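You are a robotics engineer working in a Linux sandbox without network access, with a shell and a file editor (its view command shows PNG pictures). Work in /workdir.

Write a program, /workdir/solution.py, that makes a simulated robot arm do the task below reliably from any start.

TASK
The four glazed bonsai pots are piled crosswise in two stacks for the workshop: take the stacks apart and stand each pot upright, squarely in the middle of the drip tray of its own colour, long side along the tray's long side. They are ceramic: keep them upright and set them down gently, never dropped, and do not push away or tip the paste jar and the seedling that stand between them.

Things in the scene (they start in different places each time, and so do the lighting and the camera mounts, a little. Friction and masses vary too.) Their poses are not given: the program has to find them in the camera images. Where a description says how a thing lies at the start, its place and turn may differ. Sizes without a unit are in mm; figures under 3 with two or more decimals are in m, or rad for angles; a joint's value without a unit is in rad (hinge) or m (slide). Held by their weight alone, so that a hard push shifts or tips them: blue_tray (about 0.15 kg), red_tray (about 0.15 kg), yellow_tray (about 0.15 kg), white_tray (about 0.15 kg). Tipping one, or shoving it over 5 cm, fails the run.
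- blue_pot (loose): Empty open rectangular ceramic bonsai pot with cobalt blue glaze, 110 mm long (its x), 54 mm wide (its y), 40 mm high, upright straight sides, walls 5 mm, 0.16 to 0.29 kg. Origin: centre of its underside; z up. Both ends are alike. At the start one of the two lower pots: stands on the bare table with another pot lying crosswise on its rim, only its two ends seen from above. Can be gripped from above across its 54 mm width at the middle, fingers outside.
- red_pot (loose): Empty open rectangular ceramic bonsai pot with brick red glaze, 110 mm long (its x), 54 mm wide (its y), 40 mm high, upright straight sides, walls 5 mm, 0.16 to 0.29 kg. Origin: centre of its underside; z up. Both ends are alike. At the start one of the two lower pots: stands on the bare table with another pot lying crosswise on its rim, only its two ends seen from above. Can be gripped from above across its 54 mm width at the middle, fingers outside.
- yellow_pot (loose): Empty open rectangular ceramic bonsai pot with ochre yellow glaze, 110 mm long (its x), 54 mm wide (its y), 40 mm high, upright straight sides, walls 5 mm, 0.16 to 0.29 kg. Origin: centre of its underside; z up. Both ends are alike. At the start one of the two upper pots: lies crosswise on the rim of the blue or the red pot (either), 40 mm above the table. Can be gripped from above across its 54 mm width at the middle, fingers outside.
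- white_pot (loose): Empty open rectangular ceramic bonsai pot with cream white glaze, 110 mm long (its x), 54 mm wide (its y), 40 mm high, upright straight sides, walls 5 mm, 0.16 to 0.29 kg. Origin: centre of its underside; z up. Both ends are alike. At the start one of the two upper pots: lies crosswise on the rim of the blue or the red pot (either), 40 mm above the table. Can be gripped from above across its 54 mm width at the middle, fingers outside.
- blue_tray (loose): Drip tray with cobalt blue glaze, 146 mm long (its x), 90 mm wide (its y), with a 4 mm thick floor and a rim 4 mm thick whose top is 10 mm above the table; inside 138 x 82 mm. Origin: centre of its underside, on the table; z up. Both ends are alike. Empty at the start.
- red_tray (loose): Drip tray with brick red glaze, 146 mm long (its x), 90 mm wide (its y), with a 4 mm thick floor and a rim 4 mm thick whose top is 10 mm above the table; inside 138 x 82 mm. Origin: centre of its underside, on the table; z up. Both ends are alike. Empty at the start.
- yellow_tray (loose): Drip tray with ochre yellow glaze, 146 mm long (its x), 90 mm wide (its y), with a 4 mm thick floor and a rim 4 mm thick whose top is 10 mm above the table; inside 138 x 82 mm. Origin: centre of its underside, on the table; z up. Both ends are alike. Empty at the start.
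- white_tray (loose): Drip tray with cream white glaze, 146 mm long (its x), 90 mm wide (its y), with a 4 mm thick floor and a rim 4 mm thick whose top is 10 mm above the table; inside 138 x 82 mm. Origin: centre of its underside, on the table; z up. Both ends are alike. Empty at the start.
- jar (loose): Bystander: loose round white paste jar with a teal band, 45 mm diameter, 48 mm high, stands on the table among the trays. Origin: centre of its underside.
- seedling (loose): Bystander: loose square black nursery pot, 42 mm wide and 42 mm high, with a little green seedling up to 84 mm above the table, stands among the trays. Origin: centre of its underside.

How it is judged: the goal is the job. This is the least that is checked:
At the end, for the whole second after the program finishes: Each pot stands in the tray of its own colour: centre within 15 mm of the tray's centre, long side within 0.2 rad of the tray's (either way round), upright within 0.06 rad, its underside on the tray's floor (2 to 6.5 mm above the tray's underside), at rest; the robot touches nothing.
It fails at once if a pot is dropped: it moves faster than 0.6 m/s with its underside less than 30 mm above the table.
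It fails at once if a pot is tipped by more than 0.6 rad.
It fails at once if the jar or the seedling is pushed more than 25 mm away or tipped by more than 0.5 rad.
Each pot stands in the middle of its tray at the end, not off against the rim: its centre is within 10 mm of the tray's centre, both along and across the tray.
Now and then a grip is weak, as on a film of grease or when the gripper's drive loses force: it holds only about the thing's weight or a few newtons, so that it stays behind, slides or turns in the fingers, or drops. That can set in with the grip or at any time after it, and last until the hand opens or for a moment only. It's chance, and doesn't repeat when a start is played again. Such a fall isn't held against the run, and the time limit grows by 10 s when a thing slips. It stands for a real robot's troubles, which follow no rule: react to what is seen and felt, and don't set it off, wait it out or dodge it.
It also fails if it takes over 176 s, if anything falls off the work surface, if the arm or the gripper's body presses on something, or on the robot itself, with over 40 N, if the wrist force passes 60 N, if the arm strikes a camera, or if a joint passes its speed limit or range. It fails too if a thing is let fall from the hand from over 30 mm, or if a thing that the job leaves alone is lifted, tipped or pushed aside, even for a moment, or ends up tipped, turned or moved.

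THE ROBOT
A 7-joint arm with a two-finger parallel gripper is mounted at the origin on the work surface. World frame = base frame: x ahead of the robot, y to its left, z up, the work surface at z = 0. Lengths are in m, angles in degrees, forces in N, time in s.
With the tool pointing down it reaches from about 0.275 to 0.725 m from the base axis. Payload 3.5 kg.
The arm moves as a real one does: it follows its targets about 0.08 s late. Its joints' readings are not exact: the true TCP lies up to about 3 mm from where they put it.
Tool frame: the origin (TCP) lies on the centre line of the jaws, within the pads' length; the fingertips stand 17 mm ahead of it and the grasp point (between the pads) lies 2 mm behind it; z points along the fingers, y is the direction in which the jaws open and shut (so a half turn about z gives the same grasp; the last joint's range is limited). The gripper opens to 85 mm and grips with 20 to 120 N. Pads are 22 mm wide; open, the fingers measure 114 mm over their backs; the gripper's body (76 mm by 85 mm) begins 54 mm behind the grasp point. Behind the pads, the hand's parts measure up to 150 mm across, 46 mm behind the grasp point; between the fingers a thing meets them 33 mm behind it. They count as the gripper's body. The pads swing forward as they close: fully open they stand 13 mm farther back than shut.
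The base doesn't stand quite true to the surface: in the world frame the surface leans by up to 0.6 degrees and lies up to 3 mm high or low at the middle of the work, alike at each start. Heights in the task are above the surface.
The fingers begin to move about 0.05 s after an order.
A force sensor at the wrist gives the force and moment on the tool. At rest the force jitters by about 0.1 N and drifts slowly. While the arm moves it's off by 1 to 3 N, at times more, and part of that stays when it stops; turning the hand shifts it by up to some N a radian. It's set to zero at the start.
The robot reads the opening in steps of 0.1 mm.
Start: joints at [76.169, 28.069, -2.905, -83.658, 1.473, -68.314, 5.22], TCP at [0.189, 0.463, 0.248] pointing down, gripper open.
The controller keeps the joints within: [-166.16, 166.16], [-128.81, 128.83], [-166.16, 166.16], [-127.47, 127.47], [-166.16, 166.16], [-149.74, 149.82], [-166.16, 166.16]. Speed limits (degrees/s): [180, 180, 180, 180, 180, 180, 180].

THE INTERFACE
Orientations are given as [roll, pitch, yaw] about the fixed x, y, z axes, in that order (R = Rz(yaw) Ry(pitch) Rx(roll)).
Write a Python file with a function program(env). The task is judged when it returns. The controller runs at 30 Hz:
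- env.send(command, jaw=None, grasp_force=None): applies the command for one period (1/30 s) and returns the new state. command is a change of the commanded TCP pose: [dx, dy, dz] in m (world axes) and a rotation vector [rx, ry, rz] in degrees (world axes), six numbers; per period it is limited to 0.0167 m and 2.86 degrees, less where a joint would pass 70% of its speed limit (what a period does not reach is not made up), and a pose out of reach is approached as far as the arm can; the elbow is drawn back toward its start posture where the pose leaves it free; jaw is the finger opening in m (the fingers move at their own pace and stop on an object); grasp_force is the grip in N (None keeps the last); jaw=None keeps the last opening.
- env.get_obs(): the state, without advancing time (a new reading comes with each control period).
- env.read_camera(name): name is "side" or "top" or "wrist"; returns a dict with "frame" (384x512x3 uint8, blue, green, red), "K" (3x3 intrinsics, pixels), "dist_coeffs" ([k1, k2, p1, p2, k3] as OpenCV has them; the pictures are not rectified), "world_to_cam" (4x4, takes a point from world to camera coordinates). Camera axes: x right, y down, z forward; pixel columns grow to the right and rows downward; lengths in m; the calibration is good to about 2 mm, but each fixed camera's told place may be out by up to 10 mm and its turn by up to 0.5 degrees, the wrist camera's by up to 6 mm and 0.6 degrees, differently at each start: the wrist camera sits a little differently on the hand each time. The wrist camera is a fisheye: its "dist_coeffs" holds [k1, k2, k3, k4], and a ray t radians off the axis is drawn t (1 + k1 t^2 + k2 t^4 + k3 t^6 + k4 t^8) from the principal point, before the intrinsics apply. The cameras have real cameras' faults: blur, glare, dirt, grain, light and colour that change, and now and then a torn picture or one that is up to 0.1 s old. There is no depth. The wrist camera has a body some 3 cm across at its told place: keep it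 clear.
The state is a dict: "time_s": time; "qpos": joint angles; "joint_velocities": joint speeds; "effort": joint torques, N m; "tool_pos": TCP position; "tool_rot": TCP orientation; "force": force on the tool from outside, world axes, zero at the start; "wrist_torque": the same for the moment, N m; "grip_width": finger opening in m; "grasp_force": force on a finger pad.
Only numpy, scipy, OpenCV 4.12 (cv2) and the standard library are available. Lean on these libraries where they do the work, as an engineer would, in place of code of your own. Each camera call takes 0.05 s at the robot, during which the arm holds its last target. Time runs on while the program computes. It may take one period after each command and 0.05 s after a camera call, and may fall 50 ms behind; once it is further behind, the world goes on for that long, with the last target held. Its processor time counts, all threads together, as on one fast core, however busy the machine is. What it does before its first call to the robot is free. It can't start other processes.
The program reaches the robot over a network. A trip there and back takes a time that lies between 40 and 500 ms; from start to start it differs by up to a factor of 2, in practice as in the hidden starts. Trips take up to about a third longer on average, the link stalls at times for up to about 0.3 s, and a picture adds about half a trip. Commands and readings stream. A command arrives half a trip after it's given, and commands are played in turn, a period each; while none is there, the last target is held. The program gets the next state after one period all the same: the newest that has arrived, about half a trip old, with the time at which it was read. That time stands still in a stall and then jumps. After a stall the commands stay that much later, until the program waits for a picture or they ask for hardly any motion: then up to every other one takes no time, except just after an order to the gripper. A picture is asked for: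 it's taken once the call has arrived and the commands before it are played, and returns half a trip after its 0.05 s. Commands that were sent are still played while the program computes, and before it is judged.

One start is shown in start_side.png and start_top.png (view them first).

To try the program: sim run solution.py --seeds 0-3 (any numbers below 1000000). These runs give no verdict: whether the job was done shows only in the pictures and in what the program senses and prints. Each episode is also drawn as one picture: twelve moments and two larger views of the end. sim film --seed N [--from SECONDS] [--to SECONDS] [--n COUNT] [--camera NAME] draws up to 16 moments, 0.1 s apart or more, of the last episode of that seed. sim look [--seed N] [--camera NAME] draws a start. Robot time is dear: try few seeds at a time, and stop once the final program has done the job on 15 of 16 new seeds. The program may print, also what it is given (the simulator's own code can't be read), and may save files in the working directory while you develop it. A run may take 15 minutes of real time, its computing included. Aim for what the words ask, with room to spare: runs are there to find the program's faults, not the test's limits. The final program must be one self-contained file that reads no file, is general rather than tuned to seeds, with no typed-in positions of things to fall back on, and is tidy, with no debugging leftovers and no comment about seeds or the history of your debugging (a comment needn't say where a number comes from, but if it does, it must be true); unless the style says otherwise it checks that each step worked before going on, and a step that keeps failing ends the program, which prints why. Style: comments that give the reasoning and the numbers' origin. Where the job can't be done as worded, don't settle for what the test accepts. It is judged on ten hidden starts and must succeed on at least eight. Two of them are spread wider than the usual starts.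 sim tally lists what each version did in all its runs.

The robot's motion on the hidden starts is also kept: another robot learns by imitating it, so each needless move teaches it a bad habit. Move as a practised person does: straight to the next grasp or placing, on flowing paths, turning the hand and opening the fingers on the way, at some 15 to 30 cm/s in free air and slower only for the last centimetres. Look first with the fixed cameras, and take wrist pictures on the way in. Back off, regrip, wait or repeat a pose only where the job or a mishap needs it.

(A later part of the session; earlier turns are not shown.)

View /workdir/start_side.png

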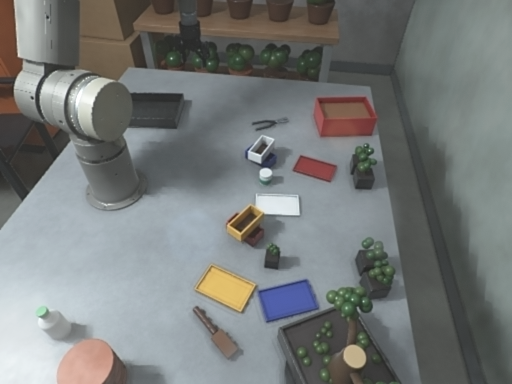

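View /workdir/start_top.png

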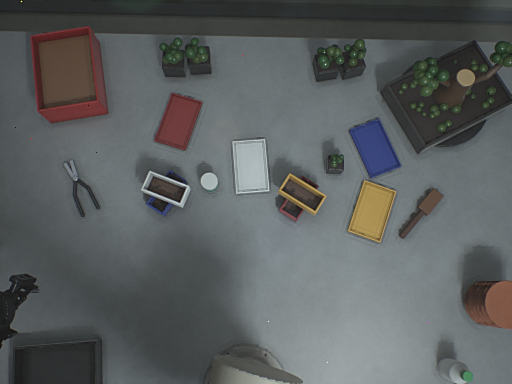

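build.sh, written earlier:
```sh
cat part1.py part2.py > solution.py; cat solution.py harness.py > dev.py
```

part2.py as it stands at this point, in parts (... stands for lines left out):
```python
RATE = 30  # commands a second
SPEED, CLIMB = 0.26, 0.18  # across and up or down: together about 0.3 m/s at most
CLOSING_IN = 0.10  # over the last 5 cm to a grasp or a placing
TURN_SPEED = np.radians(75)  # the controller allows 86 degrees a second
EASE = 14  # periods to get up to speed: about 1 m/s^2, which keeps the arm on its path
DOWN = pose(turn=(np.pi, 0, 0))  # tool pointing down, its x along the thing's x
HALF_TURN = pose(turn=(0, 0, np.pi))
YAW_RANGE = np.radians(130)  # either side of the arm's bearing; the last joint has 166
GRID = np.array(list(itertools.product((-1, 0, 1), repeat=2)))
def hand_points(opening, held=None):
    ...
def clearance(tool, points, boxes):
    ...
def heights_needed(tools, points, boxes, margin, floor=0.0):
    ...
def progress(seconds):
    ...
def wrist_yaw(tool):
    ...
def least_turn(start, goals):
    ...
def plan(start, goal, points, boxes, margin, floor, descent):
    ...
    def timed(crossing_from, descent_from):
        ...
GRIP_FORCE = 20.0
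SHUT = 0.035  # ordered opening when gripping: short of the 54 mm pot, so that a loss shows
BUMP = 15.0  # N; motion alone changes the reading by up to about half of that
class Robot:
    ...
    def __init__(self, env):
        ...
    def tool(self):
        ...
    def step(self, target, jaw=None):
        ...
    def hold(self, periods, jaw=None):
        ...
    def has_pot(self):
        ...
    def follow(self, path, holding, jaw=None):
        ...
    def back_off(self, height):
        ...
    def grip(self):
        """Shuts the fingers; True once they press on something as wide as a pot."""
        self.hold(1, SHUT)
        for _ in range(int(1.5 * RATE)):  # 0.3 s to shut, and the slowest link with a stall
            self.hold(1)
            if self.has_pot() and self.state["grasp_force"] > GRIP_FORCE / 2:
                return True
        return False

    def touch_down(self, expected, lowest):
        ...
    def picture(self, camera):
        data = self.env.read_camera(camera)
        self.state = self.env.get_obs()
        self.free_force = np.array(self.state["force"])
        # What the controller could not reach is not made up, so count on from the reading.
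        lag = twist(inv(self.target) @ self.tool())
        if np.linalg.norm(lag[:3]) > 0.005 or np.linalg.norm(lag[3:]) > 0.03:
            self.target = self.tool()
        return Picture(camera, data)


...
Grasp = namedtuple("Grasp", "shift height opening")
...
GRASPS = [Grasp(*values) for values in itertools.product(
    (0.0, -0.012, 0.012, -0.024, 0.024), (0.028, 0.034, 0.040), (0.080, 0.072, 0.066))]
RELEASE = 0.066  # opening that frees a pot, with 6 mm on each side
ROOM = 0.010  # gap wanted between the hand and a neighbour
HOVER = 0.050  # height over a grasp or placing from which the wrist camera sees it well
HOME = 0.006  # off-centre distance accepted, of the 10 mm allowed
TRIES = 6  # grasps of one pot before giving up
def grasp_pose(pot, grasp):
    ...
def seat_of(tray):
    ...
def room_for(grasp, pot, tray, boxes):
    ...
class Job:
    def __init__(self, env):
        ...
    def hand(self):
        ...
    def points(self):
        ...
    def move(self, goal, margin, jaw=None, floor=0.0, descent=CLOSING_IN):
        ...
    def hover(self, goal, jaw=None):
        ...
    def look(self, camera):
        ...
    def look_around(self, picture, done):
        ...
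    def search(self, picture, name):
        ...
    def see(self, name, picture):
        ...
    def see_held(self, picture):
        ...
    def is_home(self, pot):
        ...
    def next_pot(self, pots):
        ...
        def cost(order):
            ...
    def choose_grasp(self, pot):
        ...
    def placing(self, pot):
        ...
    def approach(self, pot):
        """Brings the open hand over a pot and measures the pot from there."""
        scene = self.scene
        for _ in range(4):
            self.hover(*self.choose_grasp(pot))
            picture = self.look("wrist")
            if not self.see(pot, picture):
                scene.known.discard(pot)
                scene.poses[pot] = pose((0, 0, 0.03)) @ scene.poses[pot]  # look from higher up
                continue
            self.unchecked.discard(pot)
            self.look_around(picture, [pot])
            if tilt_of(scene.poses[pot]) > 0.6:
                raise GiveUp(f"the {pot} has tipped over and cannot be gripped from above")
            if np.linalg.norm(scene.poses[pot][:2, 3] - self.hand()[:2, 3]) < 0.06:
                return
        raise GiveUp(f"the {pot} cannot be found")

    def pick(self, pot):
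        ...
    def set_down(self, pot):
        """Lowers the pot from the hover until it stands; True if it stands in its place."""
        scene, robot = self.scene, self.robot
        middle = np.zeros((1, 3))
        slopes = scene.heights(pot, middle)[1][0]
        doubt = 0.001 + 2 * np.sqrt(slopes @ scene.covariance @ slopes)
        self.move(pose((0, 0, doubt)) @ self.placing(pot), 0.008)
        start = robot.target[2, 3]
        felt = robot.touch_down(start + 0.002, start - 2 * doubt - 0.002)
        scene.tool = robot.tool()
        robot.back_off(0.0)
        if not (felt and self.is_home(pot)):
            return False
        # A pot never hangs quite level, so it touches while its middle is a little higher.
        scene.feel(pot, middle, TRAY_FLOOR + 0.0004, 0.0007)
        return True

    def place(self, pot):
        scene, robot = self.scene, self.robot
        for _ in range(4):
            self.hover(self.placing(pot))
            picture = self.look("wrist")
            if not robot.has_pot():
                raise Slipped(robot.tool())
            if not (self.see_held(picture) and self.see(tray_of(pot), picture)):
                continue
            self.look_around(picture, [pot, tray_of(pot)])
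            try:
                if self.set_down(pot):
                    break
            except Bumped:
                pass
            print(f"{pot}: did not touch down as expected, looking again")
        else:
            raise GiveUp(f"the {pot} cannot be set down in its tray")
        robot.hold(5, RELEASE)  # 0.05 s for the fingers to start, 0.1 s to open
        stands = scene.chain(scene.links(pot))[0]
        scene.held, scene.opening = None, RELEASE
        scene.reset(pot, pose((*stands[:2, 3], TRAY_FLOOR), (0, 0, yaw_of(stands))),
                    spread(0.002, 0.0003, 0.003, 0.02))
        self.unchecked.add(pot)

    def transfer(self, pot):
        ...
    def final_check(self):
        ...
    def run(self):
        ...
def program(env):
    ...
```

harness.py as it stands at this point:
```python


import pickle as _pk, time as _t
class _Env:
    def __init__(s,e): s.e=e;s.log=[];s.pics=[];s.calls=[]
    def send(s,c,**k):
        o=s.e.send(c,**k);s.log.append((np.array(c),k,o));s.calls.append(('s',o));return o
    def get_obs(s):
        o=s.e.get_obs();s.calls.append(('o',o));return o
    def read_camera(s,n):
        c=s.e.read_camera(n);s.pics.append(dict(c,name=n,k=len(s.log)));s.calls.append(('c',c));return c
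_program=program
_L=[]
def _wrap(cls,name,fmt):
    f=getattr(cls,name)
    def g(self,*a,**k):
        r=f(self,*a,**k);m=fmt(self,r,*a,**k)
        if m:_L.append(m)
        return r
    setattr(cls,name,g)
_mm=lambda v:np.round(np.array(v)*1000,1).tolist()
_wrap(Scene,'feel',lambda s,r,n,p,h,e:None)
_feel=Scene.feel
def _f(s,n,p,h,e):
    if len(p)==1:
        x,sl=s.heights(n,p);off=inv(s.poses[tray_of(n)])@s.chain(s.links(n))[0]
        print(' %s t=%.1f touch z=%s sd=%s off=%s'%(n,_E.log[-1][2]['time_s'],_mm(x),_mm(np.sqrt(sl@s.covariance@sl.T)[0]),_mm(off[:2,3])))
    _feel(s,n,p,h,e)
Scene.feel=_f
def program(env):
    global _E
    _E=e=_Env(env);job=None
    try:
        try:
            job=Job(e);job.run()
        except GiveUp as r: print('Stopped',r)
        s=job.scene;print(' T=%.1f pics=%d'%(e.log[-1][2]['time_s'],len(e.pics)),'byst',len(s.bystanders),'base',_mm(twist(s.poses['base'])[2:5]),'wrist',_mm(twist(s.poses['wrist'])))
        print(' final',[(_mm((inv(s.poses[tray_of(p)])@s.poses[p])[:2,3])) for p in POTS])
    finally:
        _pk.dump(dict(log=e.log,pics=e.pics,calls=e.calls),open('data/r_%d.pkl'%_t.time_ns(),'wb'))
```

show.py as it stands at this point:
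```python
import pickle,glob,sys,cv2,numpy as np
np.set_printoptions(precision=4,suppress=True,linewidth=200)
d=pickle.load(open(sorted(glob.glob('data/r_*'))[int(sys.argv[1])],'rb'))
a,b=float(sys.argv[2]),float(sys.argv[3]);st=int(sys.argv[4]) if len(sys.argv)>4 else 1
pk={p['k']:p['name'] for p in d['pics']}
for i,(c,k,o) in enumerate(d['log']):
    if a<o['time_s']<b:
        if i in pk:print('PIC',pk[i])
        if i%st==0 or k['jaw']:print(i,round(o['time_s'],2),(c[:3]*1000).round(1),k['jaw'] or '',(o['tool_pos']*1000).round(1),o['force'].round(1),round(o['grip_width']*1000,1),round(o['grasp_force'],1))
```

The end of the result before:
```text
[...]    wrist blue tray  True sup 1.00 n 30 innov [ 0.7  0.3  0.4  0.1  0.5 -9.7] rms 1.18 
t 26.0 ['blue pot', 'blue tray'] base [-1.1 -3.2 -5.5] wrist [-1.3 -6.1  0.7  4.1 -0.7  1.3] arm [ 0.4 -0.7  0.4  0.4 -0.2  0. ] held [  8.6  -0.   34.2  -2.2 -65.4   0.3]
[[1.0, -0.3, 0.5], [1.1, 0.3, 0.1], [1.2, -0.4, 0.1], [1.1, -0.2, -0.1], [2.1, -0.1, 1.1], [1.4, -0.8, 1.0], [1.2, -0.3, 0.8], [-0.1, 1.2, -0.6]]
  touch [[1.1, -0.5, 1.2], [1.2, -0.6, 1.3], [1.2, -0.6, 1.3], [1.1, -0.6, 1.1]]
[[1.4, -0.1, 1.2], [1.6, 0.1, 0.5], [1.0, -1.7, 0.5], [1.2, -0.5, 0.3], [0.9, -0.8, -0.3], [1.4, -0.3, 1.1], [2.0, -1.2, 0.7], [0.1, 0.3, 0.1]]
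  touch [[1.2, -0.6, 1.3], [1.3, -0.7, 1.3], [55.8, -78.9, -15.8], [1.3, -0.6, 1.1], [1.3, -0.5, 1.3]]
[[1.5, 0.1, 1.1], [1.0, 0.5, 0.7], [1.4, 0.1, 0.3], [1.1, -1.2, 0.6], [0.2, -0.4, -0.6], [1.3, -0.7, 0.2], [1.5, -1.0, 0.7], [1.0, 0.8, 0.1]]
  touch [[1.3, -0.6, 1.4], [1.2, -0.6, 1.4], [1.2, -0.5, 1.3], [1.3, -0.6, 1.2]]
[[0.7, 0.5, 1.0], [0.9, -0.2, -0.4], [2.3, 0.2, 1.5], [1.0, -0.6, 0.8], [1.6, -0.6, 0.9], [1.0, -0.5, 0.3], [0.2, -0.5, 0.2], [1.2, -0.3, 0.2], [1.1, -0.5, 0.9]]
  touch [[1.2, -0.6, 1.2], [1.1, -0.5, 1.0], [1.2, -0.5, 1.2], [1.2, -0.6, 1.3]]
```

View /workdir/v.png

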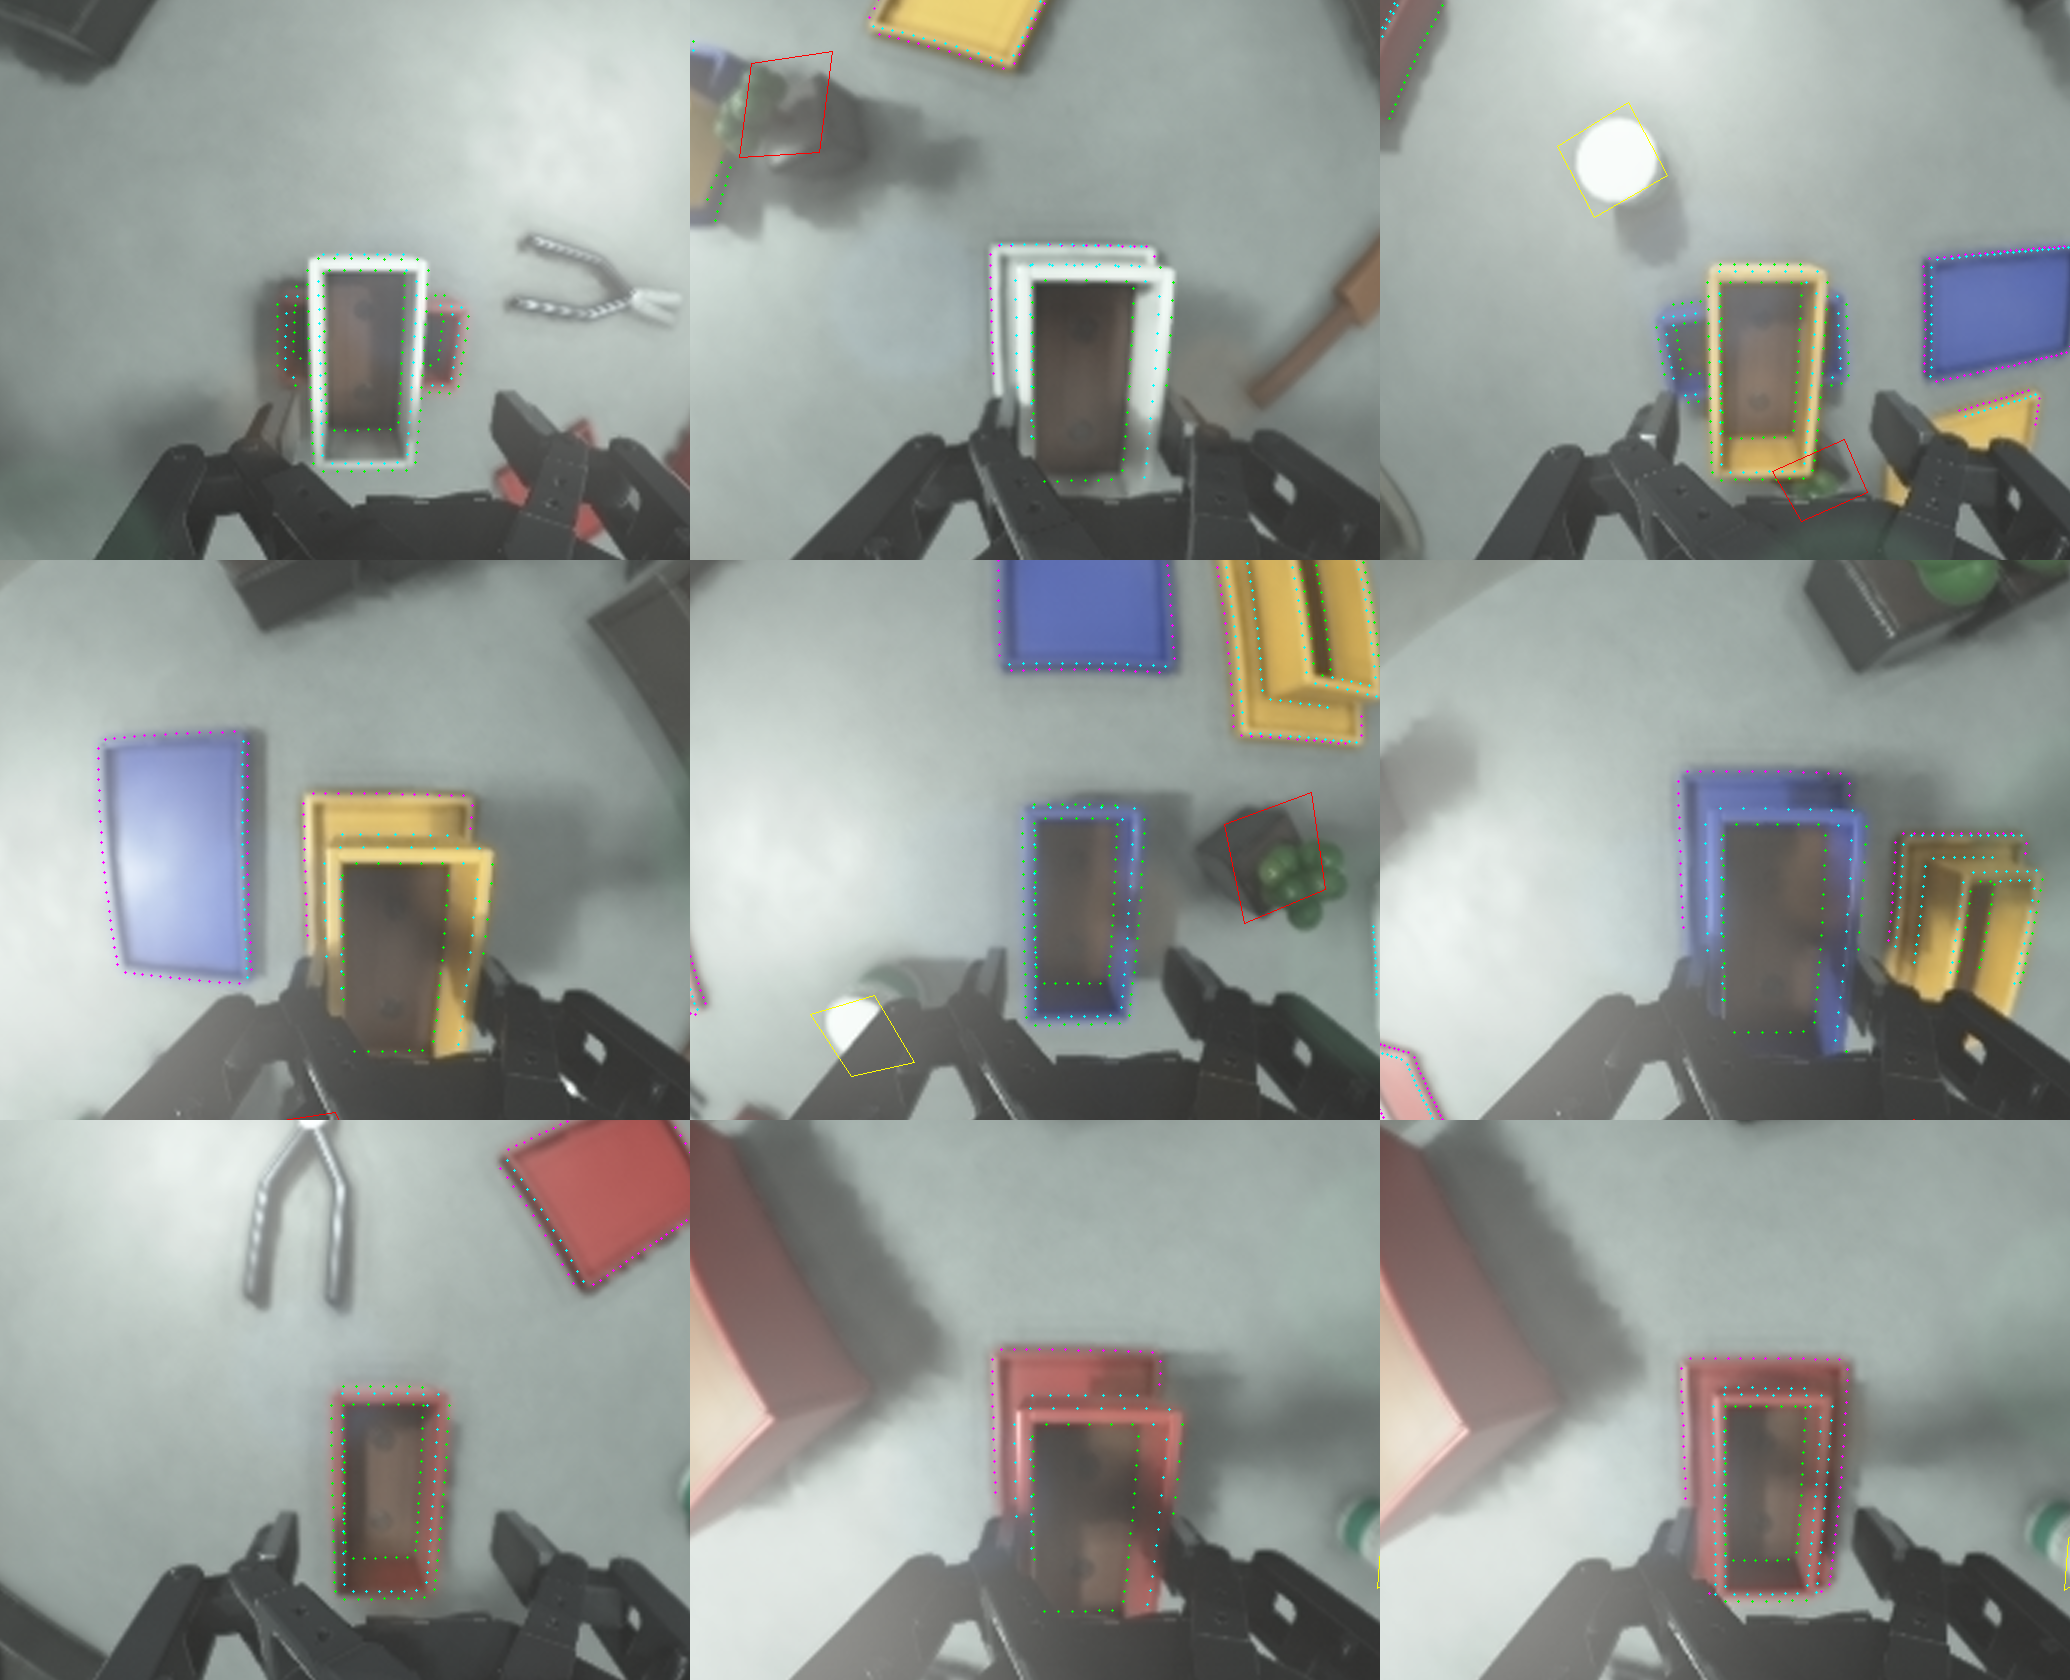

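```bash
cd /workdir; python3 show.py -3 4.3 10.6 2 | awk '{$3="";print}' | cut -c1-100 | awk 'NR<32 || NR>60'; python3 show.py -3 23 29.2 3| cut -c1-100
```

```text
70 4.35  0. 0. -0.2] [380.3 317.8 79.7] [-0.3 0.4 -0.4] 80.0 0.0
72 4.42  0. 0. -0.] [380.3 317.7 74.8] [-1.1 -0.1 -0.6] 80.0 0.0
73 4.45  0. 0.] 0.035 [380.2 317.6 72.9] [ 0.1 1.2 -0.4] 80.0 0.0
74 4.47  0. 0.] [380.1 317.5 71.7] [-0.5 0.9 0.2] 80.0 0.0
76 4.55  0. 0.] [380. 317.4 69.9] [-0. 0.5 0.1] 80.0 0.0
78 4.61  0. 0.] [379.8 317.2 69.6] [0.2 0. 0.5] 80.0 0.0
80 4.68  0. 0.] [379.6 316.9 69.7] [-0.1 -0.1 0.5] 75.4 0.0
82 4.75  0. 0.] [379.8 317.1 69.9] [0.4 0.2 0.3] 66.3 0.0
84 4.82  0. 0.] [380.1 317.4 70.1] [0.2 0.6 0.7] 56.6 0.4
86 4.87  -0. 0.] [380.7 318. 70.4] [ 2.2 1.8 -1.8] 53.7 21.8
88 4.93  -0. 0.4] [380.7 318. 70.3] [0. 0.4 1.8] 53.7 22.3
90 5.01  -0. 1.3] [380.7 318. 70.3] [-0.3 0. 4. ] 53.7 22.6
92 5.07  -0. 2.5] [380.7 318. 70.3] [-0.5 0.2 4.9] 53.7 22.6
94 5.15  -0. 3.5] [380.7 318. 70.3] [0.6 0.4 2.2] 53.7 22.4
96 5.21  -0. 3.5] [380.2 317.6 70.3] [-0.1 -0.3 -3. ] 53.7 21.8
98 5.28  -0. 2.5] [379.1 316.7 71.1] [ 0.4 0.5 -3.1] 53.7 21.8
100 5.35  0. -0.1 1.3] [378.6 316.2 76. ] [-0.5 0.3 -4.1] 53.7 21.8
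102 5.41  0. -0.6 0.4] [379.3 316.6 82.9] [-1.4 1.6 -3. ] 53.7 21.8
104 5.48  0.1 -2.1 0. ] [380.6 317.6 92.5] [-0.7 0.9 -2. ] 53.7 21.8
106 5.55  0.1 -4.3 -0. ] [381.3 318.3 98.7] [-0.6 0.5 -0.9] 53.7 21.8
108 5.61  0.2 -6.5 -0. ] [381.3 318.4 101.3] [-0.1 0.9 -1.3] 53.7 21.8
110 5.67  0.3 -8. -0. ] [380.9 317.5 101.7] [ 0. 0.3 -2.6] 53.7 21.8
112 5.74  0.3 -8.5 -0. ] [380.8 314.4 101.5] [ 1.2 0.8 -1.6] 53.7 21.8
114 5.82  0.3 -8.6 -0. ] [380.3 305.5 100.7] [ 0.3 2.4 -3.6] 53.7 21.8
116 5.88  0.3 -8.6 -0. ] [380.5 293.4 100.5] [ 0.8 -1.2 -2. ] 53.7 21.8
118 5.94  0.3 -8.6 -0. ] [381.3 276.2 100.6] [-0.7 -1.3 -2.9] 53.7 21.8
120 6.02  0.3 -8.6 -0. ] [382.2 256.1 101. ] [-0.3 0.3 -2.6] 53.7 21.8
122 6.08  0.3 -8.6 -0. ] [382.8 241. 101.1] [-2.2 0.5 -0.3] 53.7 21.8
124 6.15  0.3 -8.6 -0. ] [383.5 221.7 101.1] [-0.5 2.1 -2.6] 53.7 21.8
126 6.21  0.3 -8.6 -0. ] [384.1 206.9 101.1] [-0.7 0.9 -3. ] 53.7 21.8
128 6.27  0.3 -8.6 -0. ] [384.7 192. 100.9] [-0.1 -3. -2.3] 53.7 21.8
186 8.59  -0. -0.1] [ 401.4 -274.7 82.9] [-0. -0.6 -2.7] 53.5 26.8
188 8.64  -0. -0.5] [ 401.3 -274.8 83. ] [ 0.2 -1. -2.3] 53.5 26.8
190 8.72  -0.1 -1.2] [ 401.2 -275. 82.9] [ 0.2 -0.4 -2.8] 53.5 26.8
192 8.79  -0.1 -2. ] [ 401.1 -275.5 82.7] [ 0.3 -1. -1.9] 53.5 26.8
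194 8.86  -0.1 -2.7] [ 400.9 -275.5 82. ] [-0.2 -0.8 -1.9] 53.5 26.8
196 8.93  -0. -3.] [ 400.5 -275.3 80.7] [ 0.7 0.3 -2.3] 53.5 26.8
198 8.98  -0. -3.1] [ 398.4 -276. 78.8] [-0.3 -1. -1.3] 53.5 26.8
200 9.05  0. -2.9] [ 395.4 -276.3 75.4] [-0.1 -0.9 -1. ] 53.5 26.8
202 9.12  0. -2.4] [ 391.6 -276.8 69.8] [-0.1 -1.9 -2.2] 53.5 26.8
204 9.18  0. -1.6] [ 389.1 -277. 64.6] [-0.2 -0.5 -3.6] 53.5 26.8
206 9.26  0. -0.8] [ 388.5 -277.1 58.7] [-0.3 -0.4 -2.8] 53.5 26.8
208 9.32  0. -0.2] [ 389.3 -277. 53.3] [ 0.2 -0.2 -2.2] 53.5 26.8
210 9.39  0. -0.] [ 390.2 -276.4 48.2] [ 0.1 -1.2 -2.1] 53.5 26.8
212 9.46  0. 0. -0.1] [ 390.1 -275.5 44.1] [ 0.6 -0.4 -2.4] 53.5 26.8
214 9.53  0. 0. -0.1] [ 389.6 -275.2 42.2] [-0.6 -0.9 -3.2] 53.5 26.8
216 9.58  0. 0. -0.1] [ 389.5 -275.6 41.8] [-0.3 -0.9 -2.1] 53.5 26.8
218 9.65  0. 0. -0.1] [ 389.3 -275.6 41.1] [ 0.2 -1. -1.8] 53.5 26.8
220 9.72  0. 0. -0.1] [ 389.2 -275.5 40.8] [-0. -0.5 -1.8] 53.5 26.8
222 9.78  0. 0. -0.1] [ 389.3 -275.6 40.7] [-0.4 -0.4 -2. ] 53.5 26.8
224 9.85  0. 0. -0.1] [ 389.4 -275.7 40.7] [-0.3 -0.3 -2.1] 53.5 26.8
226 9.93  0. 0. -0.1] [ 389.5 -275.7 40.6] [-0.5 -0.6 -2.3] 53.5 26.8
228 9.99  0. 0. -0.1] [ 389.5 -275.8 40.4] [-0.4 -0.4 -2.1] 53.5 26.8
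230 10.06  0. 0. -0.] [ 389.5 -275.8 40.2] [-0.3 -0.4 -1.9] 53.5 26.8
232 10.12  0. 0. -0.1] [ 389.5 -275.8 40. ] [-0.2 -0.7 -2.5] 53.5 26.8
234 10.18  0. 0. -0.1] [ 389.5 -275.8 39.7] [-0.4 -0.7 -2.5] 53.5 26.8
236 10.25  0. 0. -0.] [ 389.6 -275.8 39.5] [-0.2 -0.7 -1.3] 53.5 26.9
238 10.32  0. 0. -0.1] [ 389.6 -275.8 39.4] [-0.1 -0.2 -0.3] 53.5 27.1
240 10.38  1.2 -0.6 1.3] [ 389.7 -275.9 39.3] [-0.3 0.4 2.1] 53.5 27.3
241 10.43  0. 0.] 0.066 [ 389.7 -275.9 39.2] [-0.2 0.5 3.6] 53.5 27.5
242 10.46  0. 0.] [ 389.7 -276. 39.1] [-0.1 0.8 5. ] 53.5 27.6
244 10.53  0. 0.] [ 389.8 -276. 39. ] [-0.2 1.3 6.3] 53.5 27.8
246 10.59  0. -0. 0.] [ 389.9 -276.1 38.9] [0.1 0.6 5.3] 53.5 27.8
585 23.07 [-0.   0.  -2.1]  [513.4 -15.9  52.5] [-1.2  0.2 -0.8] 66.0 0.0
588 23.17 [-0.   0.  -0.8]  [513.2 -15.9  42.2] [-0.4 -0.5  0.2] 66.0 0.0
591 23.27 [-0.   0.  -0.1]  [513.  -15.9  33.3] [ 0.2 -0.8 -0.3] 66.0 0.0
593 23.32 [0. 0. 0.] 0.035 [512.8 -15.9  29.5] [-0.5 -0.1 -0.5] 66.0 0.0
594 23.37 [0. 0. 0.]  [512.7 -15.9  27.7] [-0.4  0.3  0.2] 66.0 0.0
597 23.47 [0. 0. 0.]  [513.  -15.9  26.2] [-0.6 -0.8  0.2] 66.0 0.0
600 23.57 [0. 0. 0.]  [513.4 -15.9  26.3] [-0.3 -0.7  0.4] 61.4 0.0
603 23.66 [ 0. -0.  0.]  [513.7 -15.9  26.5] [ 0.  -0.3 -1.5] 53.7 22.5
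606 23.77 [ 0.  -0.   0.9]  [513.5 -15.8  26.3] [-0.5 -0.5  0.9] 53.7 22.8
609 23.87 [ 0.  -0.   2.9]  [513.5 -15.8  26.3] [-0.7 -0.4  1.5] 53.7 23.0
612 23.96 [ 0. -0.  5.]  [513.5 -15.8  26.3] [-0.7 -0.4  1.3] 53.7 23.0
615 24.07 [ 0.  -0.   5.8]  [511.6 -15.7  28.2] [-0.5 -0.8 -4.2] 53.7 22.6
618 24.17 [ 0.  -0.   5.8]  [510.3 -15.6  37.9] [-0.7  0.7 -3.8] 53.7 22.5
621 24.24 [ 0.  -0.   5.6]  [511.3 -15.9  50.3] [-0.8 -1.2 -1.9] 53.7 22.5
624 24.37 [ 0.1 -0.   4.4]  [512.7 -15.7  73.2] [-1.5 -0.8 -2.6] 53.7 22.6
627 24.47 [ 1.2 -0.5  2.1]  [513.1 -15.7  90.2] [ 0.3 -1.3 -0.8] 53.5 27.2
630 24.56 [ 3.9 -1.5  0.4]  [512.7 -15.7 104.5] [-0.1 -2.3 -1.6] 53.5 27.2
633 24.66 [ 6.7 -2.6 -0. ]  [513.9 -16.  118.4] [-0.4 -0.8 -1.7] 53.5 27.2
636 24.76 [ 7.8 -3.  -0.1]  [517.8 -17.5 125.5] [-1.5  0.5 -2.8] 53.5 27.2
639 24.85 [ 7.9 -3.1 -0.1]  [528.2 -21.6 127.5] [-1.1  0.9 -2. ] 53.5 27.2
642 24.97 [ 7.9 -3.1 -0.2]  [550.8 -30.3 126.5] [-0.9  2.7 -3.5] 53.5 27.2
645 25.07 [ 7.9 -3.1 -1.4]  [574.4 -39.9 125.6] [-2.2 -0.3 -2.9] 53.5 27.2
648 25.17 [ 7.8 -3.  -3.6]  [597.9 -49.3 125. ] [ 0.4  0.8 -2.2] 53.5 27.2
651 25.27 [ 6.7 -2.6 -4.8]  [621.6 -58.7 123.9] [-0.2 -1.2 -3.4] 53.5 27.2
654 25.37 [ 3.9 -1.5 -3.6]  [645.6 -68.  119.6] [-1.8 -0.  -1.9] 53.5 27.2
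657 25.47 [ 1.2 -0.4 -1.4]  [668.8 -77.1 108.5] [-0.9 -0.6 -1.9] 53.5 27.2
660 25.57 [ 0.  -0.  -0.2]  [687.3 -84.7  92.2] [ 0.5 -1.2 -1.3] 53.5 27.2
663 25.67 [0. 0. 0.]  [697.2 -88.8  79. ] [ 0.7 -0.9 -2.9] 53.5 27.2
PIC wrist
666 26.07 [-0.   0.  -0.1]  [702.8 -89.5  79.7] [-0.4 -0.5 -1.9] 53.5 27.2
669 26.17 [-0.   0.  -0.8]  [702.8 -89.5  79.6] [-0.2 -0.7 -2.4] 53.5 27.2
672 26.27 [-0.1  0.1 -2.1]  [702.8 -89.7  79.6] [-0.6 -0.6 -2.3] 53.5 27.2
675 26.38 [-0.1  0.1 -3. ]  [702.4 -89.6  78.1] [-0.9 -0.2 -2.3] 53.5 27.2
678 26.48 [-0.   0.  -3.2]  [703.3 -90.3  74.6] [ 0.5 -0.6 -1.6] 53.5 27.2
681 26.58 [-0.   0.  -2.5]  [702.7 -90.9  68.7] [-0.2 -1.2 -3. ] 53.5 27.2
684 26.68 [-0.   0.  -1.2]  [701.5 -90.2  60.1] [-0.5  0.2 -2.3] 53.5 27.2
687 26.78 [-0.   0.  -0.2]  [701.7 -89.8  52.2] [-0.5 -0.6 -0.7] 53.5 27.2
690 26.88 [ 0.   0.  -0.1]  [702.6 -89.6  45.4] [-0.3 -0.6 -3.3] 53.5 27.2
693 26.98 [ 0.   0.  -0.1]  [701.8 -89.   40.2] [-1.2 -0.7 -3.4] 53.5 27.2
696 27.08 [ 0.   0.  -0.1]  [701.8 -89.1  39.6] [-0.7  0.3 -2.8] 53.5 27.2
699 27.18 [ 0.   0.  -0.1]  [702.2 -89.5  39.7] [-0.3 -0.5 -2.3] 53.5 27.2
702 27.28 [ 0.  0. -0.]  [701.9 -89.7  39.4] [-0.4 -0.3 -2.5] 53.5 27.2
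705 27.38 [ 0.  0. -0.]  [702.  -89.9  39.2] [-1.  -0.2 -2.4] 53.5 27.2
708 27.48 [ 0.  0. -0.]  [702.1 -89.2  38.9] [-0.4 -0.9 -2.4] 53.5 27.2
711 27.57 [ 0.  0. -0.]  [702.1 -88.7  38.7] [-0.4 -0.8 -2.3] 53.5 27.2
714 27.68 [ 0.   0.  -0.1]  [702.1 -88.4  38.3] [-0.2 -0.5 -2.2] 53.5 27.2
717 27.77 [ 0.   0.  -0.1]  [702.  -88.2  37.9] [-0.3 -0.2 -2.1] 53.5 27.2
720 27.88 [ 0.   0.  -0.1]  [701.9 -88.7  37.6] [-0.8 -0.6 -2. ] 53.5 27.2
723 27.98 [ 0.   0.  -0.1]  [702.  -89.   37.4] [-0.3 -0.3 -2. ] 53.5 27.2
726 28.07 [ 0.   0.  -0.1]  [701.9 -89.   37. ] [-0.3 -0.4 -2.2] 53.5 27.2
729 28.18 [ 0.   0.  -0.1]  [701.9 -89.   36.5] [-0.4 -0.3 -2.1] 53.5 27.2
732 28.27 [ 0.   0.  -0.1]  [701.9 -89.1  36.3] [-0.4 -0.5 -1.9] 53.5 27.2
735 28.36 [ 0.   0.  -0.1]  [702.  -89.1  36.1] [-0.3 -0.4 -1.8] 53.5 27.2
738 28.48 [ 0.   0.  -0.1]  [701.9 -89.1  35.5] [ 0.1 -0.2 -2.1] 53.5 27.2
741 28.58 [ 0.   0.  -0.1]  [701.9 -89.1  35.2] [-0.1 -0.5 -2.2] 53.5 27.2
744 28.68 [ 0.   0.  -0.1]  [701.9 -89.1  35.1] [ 0.1 -0.7 -1.9] 53.5 27.2
747 28.77 [ 0.   0.  -0.1]  [702.  -89.1  35. ] [-0.1 -0.4 -2. ] 53.5 27.2
750 28.88 [ 0.   0.  -0.1]  [702.1 -89.2  34.6] [-0.5 -0.1  0.7] 53.5 27.5
752 28.94 [0. 0. 0.] 0.066 [702.2 -89.2  34.6] [-0.5 -0.1  0.5] 53.5 27.5
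753 28.97 [0. 0. 0.]  [702.2 -89.2  34.5] [-0.8 -0.1  1.2] 53.5 27.6
756 29.07 [0. 0. 0.]  [702.3 -89.3  34.4] [-0.8 -0.3  2.3] 53.5 27.7
759 29.18 [ 0.  -0.   0.4]  [702.6 -89.5  34.2] [-0.1 -0.7  0.8] 57.1 0.0
```

```bash
cd /workdir; python3 - <<'E'
def rep(a,b):
    global s
    assert s.count(a)==1,a
    s=s.replace(a,b)
s=open('part2.py').read()
rep('''        # What the controller could not reach is not made up, so count on from the reading.
        lag = twist(inv(self.target) @ self.tool())
        if np.linalg.norm(lag[:3]) > 0.005 or np.linalg.norm(lag[3:]) > 0.03:
            self.target = self.tool()
''','''        # Commands are relative, and what the controller cannot reach is not made up.  So the
        # count is drawn toward the reading: by half if the gap may be just the arm settling.
        lag = twist(inv(self.target) @ self.tool())
        settling = np.linalg.norm(lag[:3]) < 0.005 and np.linalg.norm(lag[3:]) < 0.03
        self.target = nudged(self.target, lag / 2 if settling else lag)
''')
rep('''        doubt = 0.001 + 2 * np.sqrt(slopes @ scene.covariance @ slopes)
''','''        doubt = 0.0005 + 1.5 * np.sqrt(slopes @ scene.covariance @ slopes)
''')
rep("start - 2 * doubt - 0.002)","start - 2 * doubt - 0.003)")
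rep('''        for _ in range(4):
            self.hover(self.placing(pot))
            picture = self.look("wrist")
            if not robot.has_pot():
                raise Slipped(robot.tool())
''','''        squeeze = robot.state["grasp_force"]
        for _ in range(4):
            self.hover(self.placing(pot))
            picture = self.look("wrist")
            if not robot.has_pot():
                raise Slipped(robot.tool())
            # A firm grip keeps its force to about 1 N; a pot that shifts in it changes that.
            if abs(robot.state["grasp_force"] - squeeze) > 3:
                squeeze = robot.state["grasp_force"]
                scene.loosen(pot, SLIPPED / 4)
''')
rep('''self.state["grasp_force"] > GRIP_FORCE / 2''','''self.state["grasp_force"] > 0.9 * GRIP_FORCE''')
open('part2.py','w').write(s)
s=open('harness.py').read()
rep("    finally:",'''        _pk.dump(dict(log=e.log,pics=e.pics,calls=e.calls),open('data/r_%d.pkl'%_t0,'wb'));print(' file',_t0);_t0=0
        if AUDIT and not s.held:
            job.move(pose((.19,.46,.25),(0,0,.7))@DOWN,.03,descent=.2);job.robot.hold(3);s.tool=job.robot.tool();p=job.robot.picture('top');out=[]
            for n in POTS:
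                r=[]
                for m in (n,tray_of(n)):
                    pl=s.expect(p,m)[0];f=fit_edges(p,m,pl,spread(.006,.0002,.002,.08),s.surroundings(p,m));r.append(f)
                if all(r):
                    o=inv(r[1].pose)@r[0].pose;out.append((_mm(o[:2,3]*np.sign(s.poses[tray_of(n)][0,0])),round(float(wrap(yaw_of(o),np.pi)),2),round(float(r[0].support),1)))
            print(' AUDIT',out)
    finally:''')
rep("    _E=e=_Env(env);job=None","    _E=e=_Env(env);job=None;_t0=_t.time_ns()")
rep("        _pk.dump(dict(log=e.log,pics=e.pics,calls=e.calls),open('data/r_%d.pkl'%_t.time_ns(),'wb'))","        if _t0:_pk.dump(dict(log=e.log,pics=e.pics,calls=e.calls),open('data/r_%d.pkl'%_t0,'wb'));print(' file',_t0)")
s=s.replace("_program=program","AUDIT=True").replace("_mm((inv(s.poses[tray_of(p)])@s.poses[p])[:2,3])","_mm((inv(s.poses[tray_of(p)])@s.poses[p])[:2,3]*np.sign(s.poses[tray_of(p)][0,0]))")
s=s.replace("print(' %s t=%.1f touch z=%s sd=%s off=%s'%(n,_E.log[-1][2]['time_s'],_mm(x),_mm(np.sqrt(sl@s.covariance@sl.T)[0]),_mm(off[:2,3])))","print(' %s t=%.1f touch z=%s sd=%s held=%s'%(n,_E.log[-1][2]['time_s'],_mm(x),_mm(np.sqrt(sl@s.covariance@sl.T)[0]),_mm(twist(s.poses[n]@DOWN)[[0,2,4]])))")
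open('harness.py','w').write(s)
for f in('show.py','replay.py'):
    s=open(f).read();s=s.replace("sorted(glob.glob('data/r_*'))[int(sys.argv[1])]","glob.glob('data/r_*%s.pkl'%sys.argv[1])[0]");open(f,'w').write(s)
E
sh build.sh; sim run dev.py --seeds 100-107 | grep -v -E "printed|drawn"
```

```text
seed 100: ran (39.32 s, 1.09 s of it while the program computed)
  peaks (forces smoothed over 0.04 s; joint_speed as a share of its limit): {'wrist_N': 11.21, 'joint_speed': 0.43}
     white pot t=10.4 touch z=[2.1] sd=[1.5] held=[5.8, 28.0, -1.1]
     yellow pot t=18.7 touch z=[4.1] sd=[1.4] held=[0.0, 31.0, -15.6]
     red pot t=26.1 touch z=[6.5] sd=[1.2] held=[0.7, 28.5, -4.9]
     blue pot t=33.8 touch z=[3.7] sd=[0.8] held=[1.9, 27.3, -2.3]
    All four pots stand in their trays.
     T=34.8 pics=12 byst 2 base [-0.6, -2.8, -2.0] wrist [0.5, -3.8, 1.0, 2.6, -2.6, -2.7]
     final [[0.4, -0.5], [0.1, -2.7], [0.3, -2.3], [-0.6, -1.2]]
     file 1799220998132886317
     AUDIT [([1.3, -0.7], -0.01, 1.0), ([2.0, -2.8], 0.0, 0.8), ([1.8, -0.9], 0.01, 0.8), ([0.3, 0.1], -0.0, 1.0)]
seed 101: ran (41.29 s, 1.17 s of it while the program computed)
  peaks (forces smoothed over 0.04 s; joint_speed as a share of its limit): {'wrist_N': 17.82, 'joint_speed': 0.42}
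     white pot t=10.9 touch z=[5.3] sd=[1.3] held=[-1.4, 27.5, -1.3]
     red pot t=18.2 touch z=[5.3] sd=[0.9] held=[-0.3, 28.8, -7.8]
     yellow pot t=26.3 touch z=[4.8] sd=[0.9] held=[0.0, 26.8, -0.8]
     blue pot t=34.6 touch z=[4.9] sd=[1.0] held=[11.5, 28.1, 7.8]
    All four pots stand in their trays.
     T=35.6 pics=12 byst 2 base [-0.4, -3.3, 0.9] wrist [0.2, -1.7, 1.5, 8.5, -4.1, 8.4]
     final [[-0.6, -3.2], [0.3, 2.8], [0.2, -1.0], [0.4, -3.5]]
     file 1799220998181101628
     AUDIT [([0.6, -1.6], -0.0, 1.0), ([2.0, 1.7], -0.01, 1.0), ([2.8, -0.5], -0.02, 0.6), ([1.1, -0.8], 0.0, 0.9)]
seed 102: ran (43.03 s, 1.03 s of it while the program computed)
  peaks (forces smoothed over 0.04 s; joint_speed as a share of its limit): {'wrist_N': 21.72, 'joint_speed': 0.49}
     yellow pot t=10.5 touch z=[6.9] sd=[1.3] held=[-2.6, 30.0, -2.0]
     blue pot t=18.9 touch z=[2.8] sd=[1.1] held=[0.2, 28.4, -2.1]
     white pot t=27.6 touch z=[2.3] sd=[1.2] held=[-0.1, 27.9, -0.3]
     red pot t=36.9 touch z=[4.0] sd=[1.3] held=[1.2, 27.3, 0.7]
    All four pots stand in their trays.
     T=37.9 pics=13 byst 2 base [-0.3, -1.5, -2.5] wrist [2.9, 2.4, -1.0, 4.0, -13.4, 4.4]
     final [[1.9, -1.4], [0.9, -1.4], [1.5, -0.3], [0.4, 0.1]]
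     file 1799220998206528821
     AUDIT [([2.1, -1.1], -0.0, 1.0), ([2.0, -3.0], 0.0, 0.9), ([2.2, -0.8], -0.0, 0.8), ([1.4, 1.0], 0.0, 1.0)]
seed 103: ran (60.91 s, 1.23 s of it while the program computed)
  peaks (forces smoothed over 0.04 s; joint_speed as a share of its limit): {'wrist_N': 21.62, 'joint_speed': 0.72}
     white pot t=20.1 touch z=[4.8] sd=[2.5] held=[-16.0, 31.0, 105.6]
     blue pot t=29.0 touch z=[2.8] sd=[0.9] held=[1.2, 28.2, -2.0]
     yellow pot t=37.6 touch z=[2.8] sd=[1.0] held=[0.3, 28.0, -1.6]
     red pot t=46.9 touch z=[3.1] sd=[0.8] held=[1.0, 27.6, -0.3]
     white pot t=54.2 touch z=[3.6] sd=[0.9] held=[0.0, 27.7, -1.1]
    All four pots stand in their trays.
     T=55.2 pics=15 byst 2 base [0.3, -1.8, 1.0] wrist [-2.9, -2.3, -1.1, 5.6, -4.9, 0.2]
     final [[0.4, 1.1], [-0.1, 0.1], [3.6, 1.9], [-0.0, 1.5]]
     file 1799220998154284619
     AUDIT [([1.6, 0.2], -0.01, 0.9), ([2.7, 0.4], -0.01, 0.8), ([2.4, 0.4], -0.01, 0.9), ([0.8, 2.0], -0.01, 1.0)]
seed 104: ran (41.98 s, 1.26 s of it while the program computed)
  peaks (forces smoothed over 0.04 s; joint_speed as a share of its limit): {'wrist_N': 20.79, 'joint_speed': 0.44}
     yellow pot t=9.8 touch z=[7.1] sd=[1.0] held=[0.1, 27.7, -3.3]
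     blue pot t=17.4 touch z=[5.1] sd=[1.4] held=[0.1, 28.2, 4.3]
     white pot t=26.0 touch z=[4.6] sd=[0.9] held=[0.2, 27.5, -0.1]
     red pot t=34.5 touch z=[3.8] sd=[1.0] held=[0.3, 27.5, -4.3]
    All four pots stand in their trays.
     T=35.5 pics=13 byst 2 base [-1.4, -0.4, -2.9] wrist [2.4, -2.6, 2.2, -2.6, -7.0, 4.4]
     final [[1.1, -0.7], [0.9, -0.8], [2.1, -0.4], [-0.2, -0.8]]
     file 1799221035654615677
     AUDIT [([1.3, -0.8], -0.01, 1.0), ([1.0, -2.6], -0.01, 0.9), ([2.3, -0.4], -0.01, 1.0), ([2.1, -1.8], -0.0, 0.7)]
seed 105: ran (56.67 s, 1.21 s of it while the program computed)
  peaks (forces smoothed over 0.04 s; joint_speed as a share of its limit): {'wrist_N': 10.63, 'joint_speed': 0.39}
     yellow pot t=12.8 touch z=[5.2] sd=[1.2] held=[-1.3, 27.8, -9.2]
    white pot: slipped out of the fingers
     white pot t=27.0 touch z=[1.6] sd=[1.2] held=[-1.4, 29.0, 2.5]
     blue pot t=37.6 touch z=[4.2] sd=[1.1] held=[1.5, 28.0, 1.9]
     red pot t=47.5 touch z=[4.8] sd=[0.9] held=[1.0, 27.8, -6.1]
    All four pots stand in their trays.
     T=52.8 pics=15 byst 1 base [-1.6, -6.6, -7.5] wrist [-5.4, -3.2, 3.1, -3.0, -3.0, 9.8]
     final [[2.2, -0.1], [4.4, 0.5], [1.1, 1.6], [-0.4, -0.1]]
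     file 1799221035761902520
     AUDIT [([1.6, -0.3], -0.02, 1.0), ([3.2, 2.1], 0.01, 0.5), ([0.6, 0.7], -0.02, 1.0), ([-0.8, -0.0], -0.01, 0.8)]
seed 106: ran (40.52 s, 1.32 s of it while the program computed)
  peaks (forces smoothed over 0.04 s; joint_speed as a share of its limit): {'wrist_N': 19.07, 'joint_speed': 0.46}
     yellow pot t=10.7 touch z=[5.7] sd=[0.8] held=[2.5, 28.1, -0.7]
     white pot t=18.5 touch z=[4.3] sd=[1.0] held=[-1.3, 28.3, -3.7]
     blue pot t=27.1 touch z=[6.0] sd=[1.1] held=[0.9, 28.2, -2.0]
     red pot t=34.4 touch z=[4.3] sd=[0.8] held=[0.5, 28.0, -2.1]
    All four pots stand in their trays.
     T=35.4 pics=13 byst 2 base [-1.0, 0.5, -1.8] wrist [-1.5, -1.3, 1.8, -0.1, 2.1, 1.9]
     final [[0.9, -0.8], [1.7, -1.3], [-0.1, 1.5], [0.5, -0.1]]
     file 1799221037008587625
     AUDIT [([2.0, -0.6], -0.0, 0.9), ([2.5, -1.2], 0.0, 0.9), ([2.0, 0.6], -0.01, 0.7), ([1.5, 0.2], -0.01, 0.6)]
seed 107: ran (46.2 s, 1.38 s of it while the program computed)
  peaks (forces smoothed over 0.04 s; joint_speed as a share of its limit): {'wrist_N': 14.98, 'joint_speed': 0.43}
    yellow pot: slipped out of the fingers
     yellow pot t=14.5 touch z=[3.9] sd=[0.8] held=[3.7, 28.0, 0.3]
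     white pot t=23.3 touch z=[4.7] sd=[1.5] held=[-0.6, 33.5, -27.0]
     blue pot t=32.1 touch z=[5.2] sd=[1.2] held=[-23.0, 28.1, 0.7]
     red pot t=40.1 touch z=[3.9] sd=[1.0] held=[1.3, 26.7, -0.9]
    All four pots stand in their trays.
     T=41.1 pics=14 byst 2 base [0.3, 0.4, -2.9] wrist [-1.4, -1.0, 0.4, -2.1, -0.8, 8.8]
     final [[1.3, -0.4], [1.9, 0.2], [-0.1, -0.6], [-0.0, -0.2]]
     file 1799221050145417460
     AUDIT [([1.5, -0.5], -0.0, 1.0), ([2.2, -0.6], -0.01, 1.0), ([0.2, -0.8], -0.02, 1.0), ([0.0, 1.9], 0.01, 1.0)]
8 run
```

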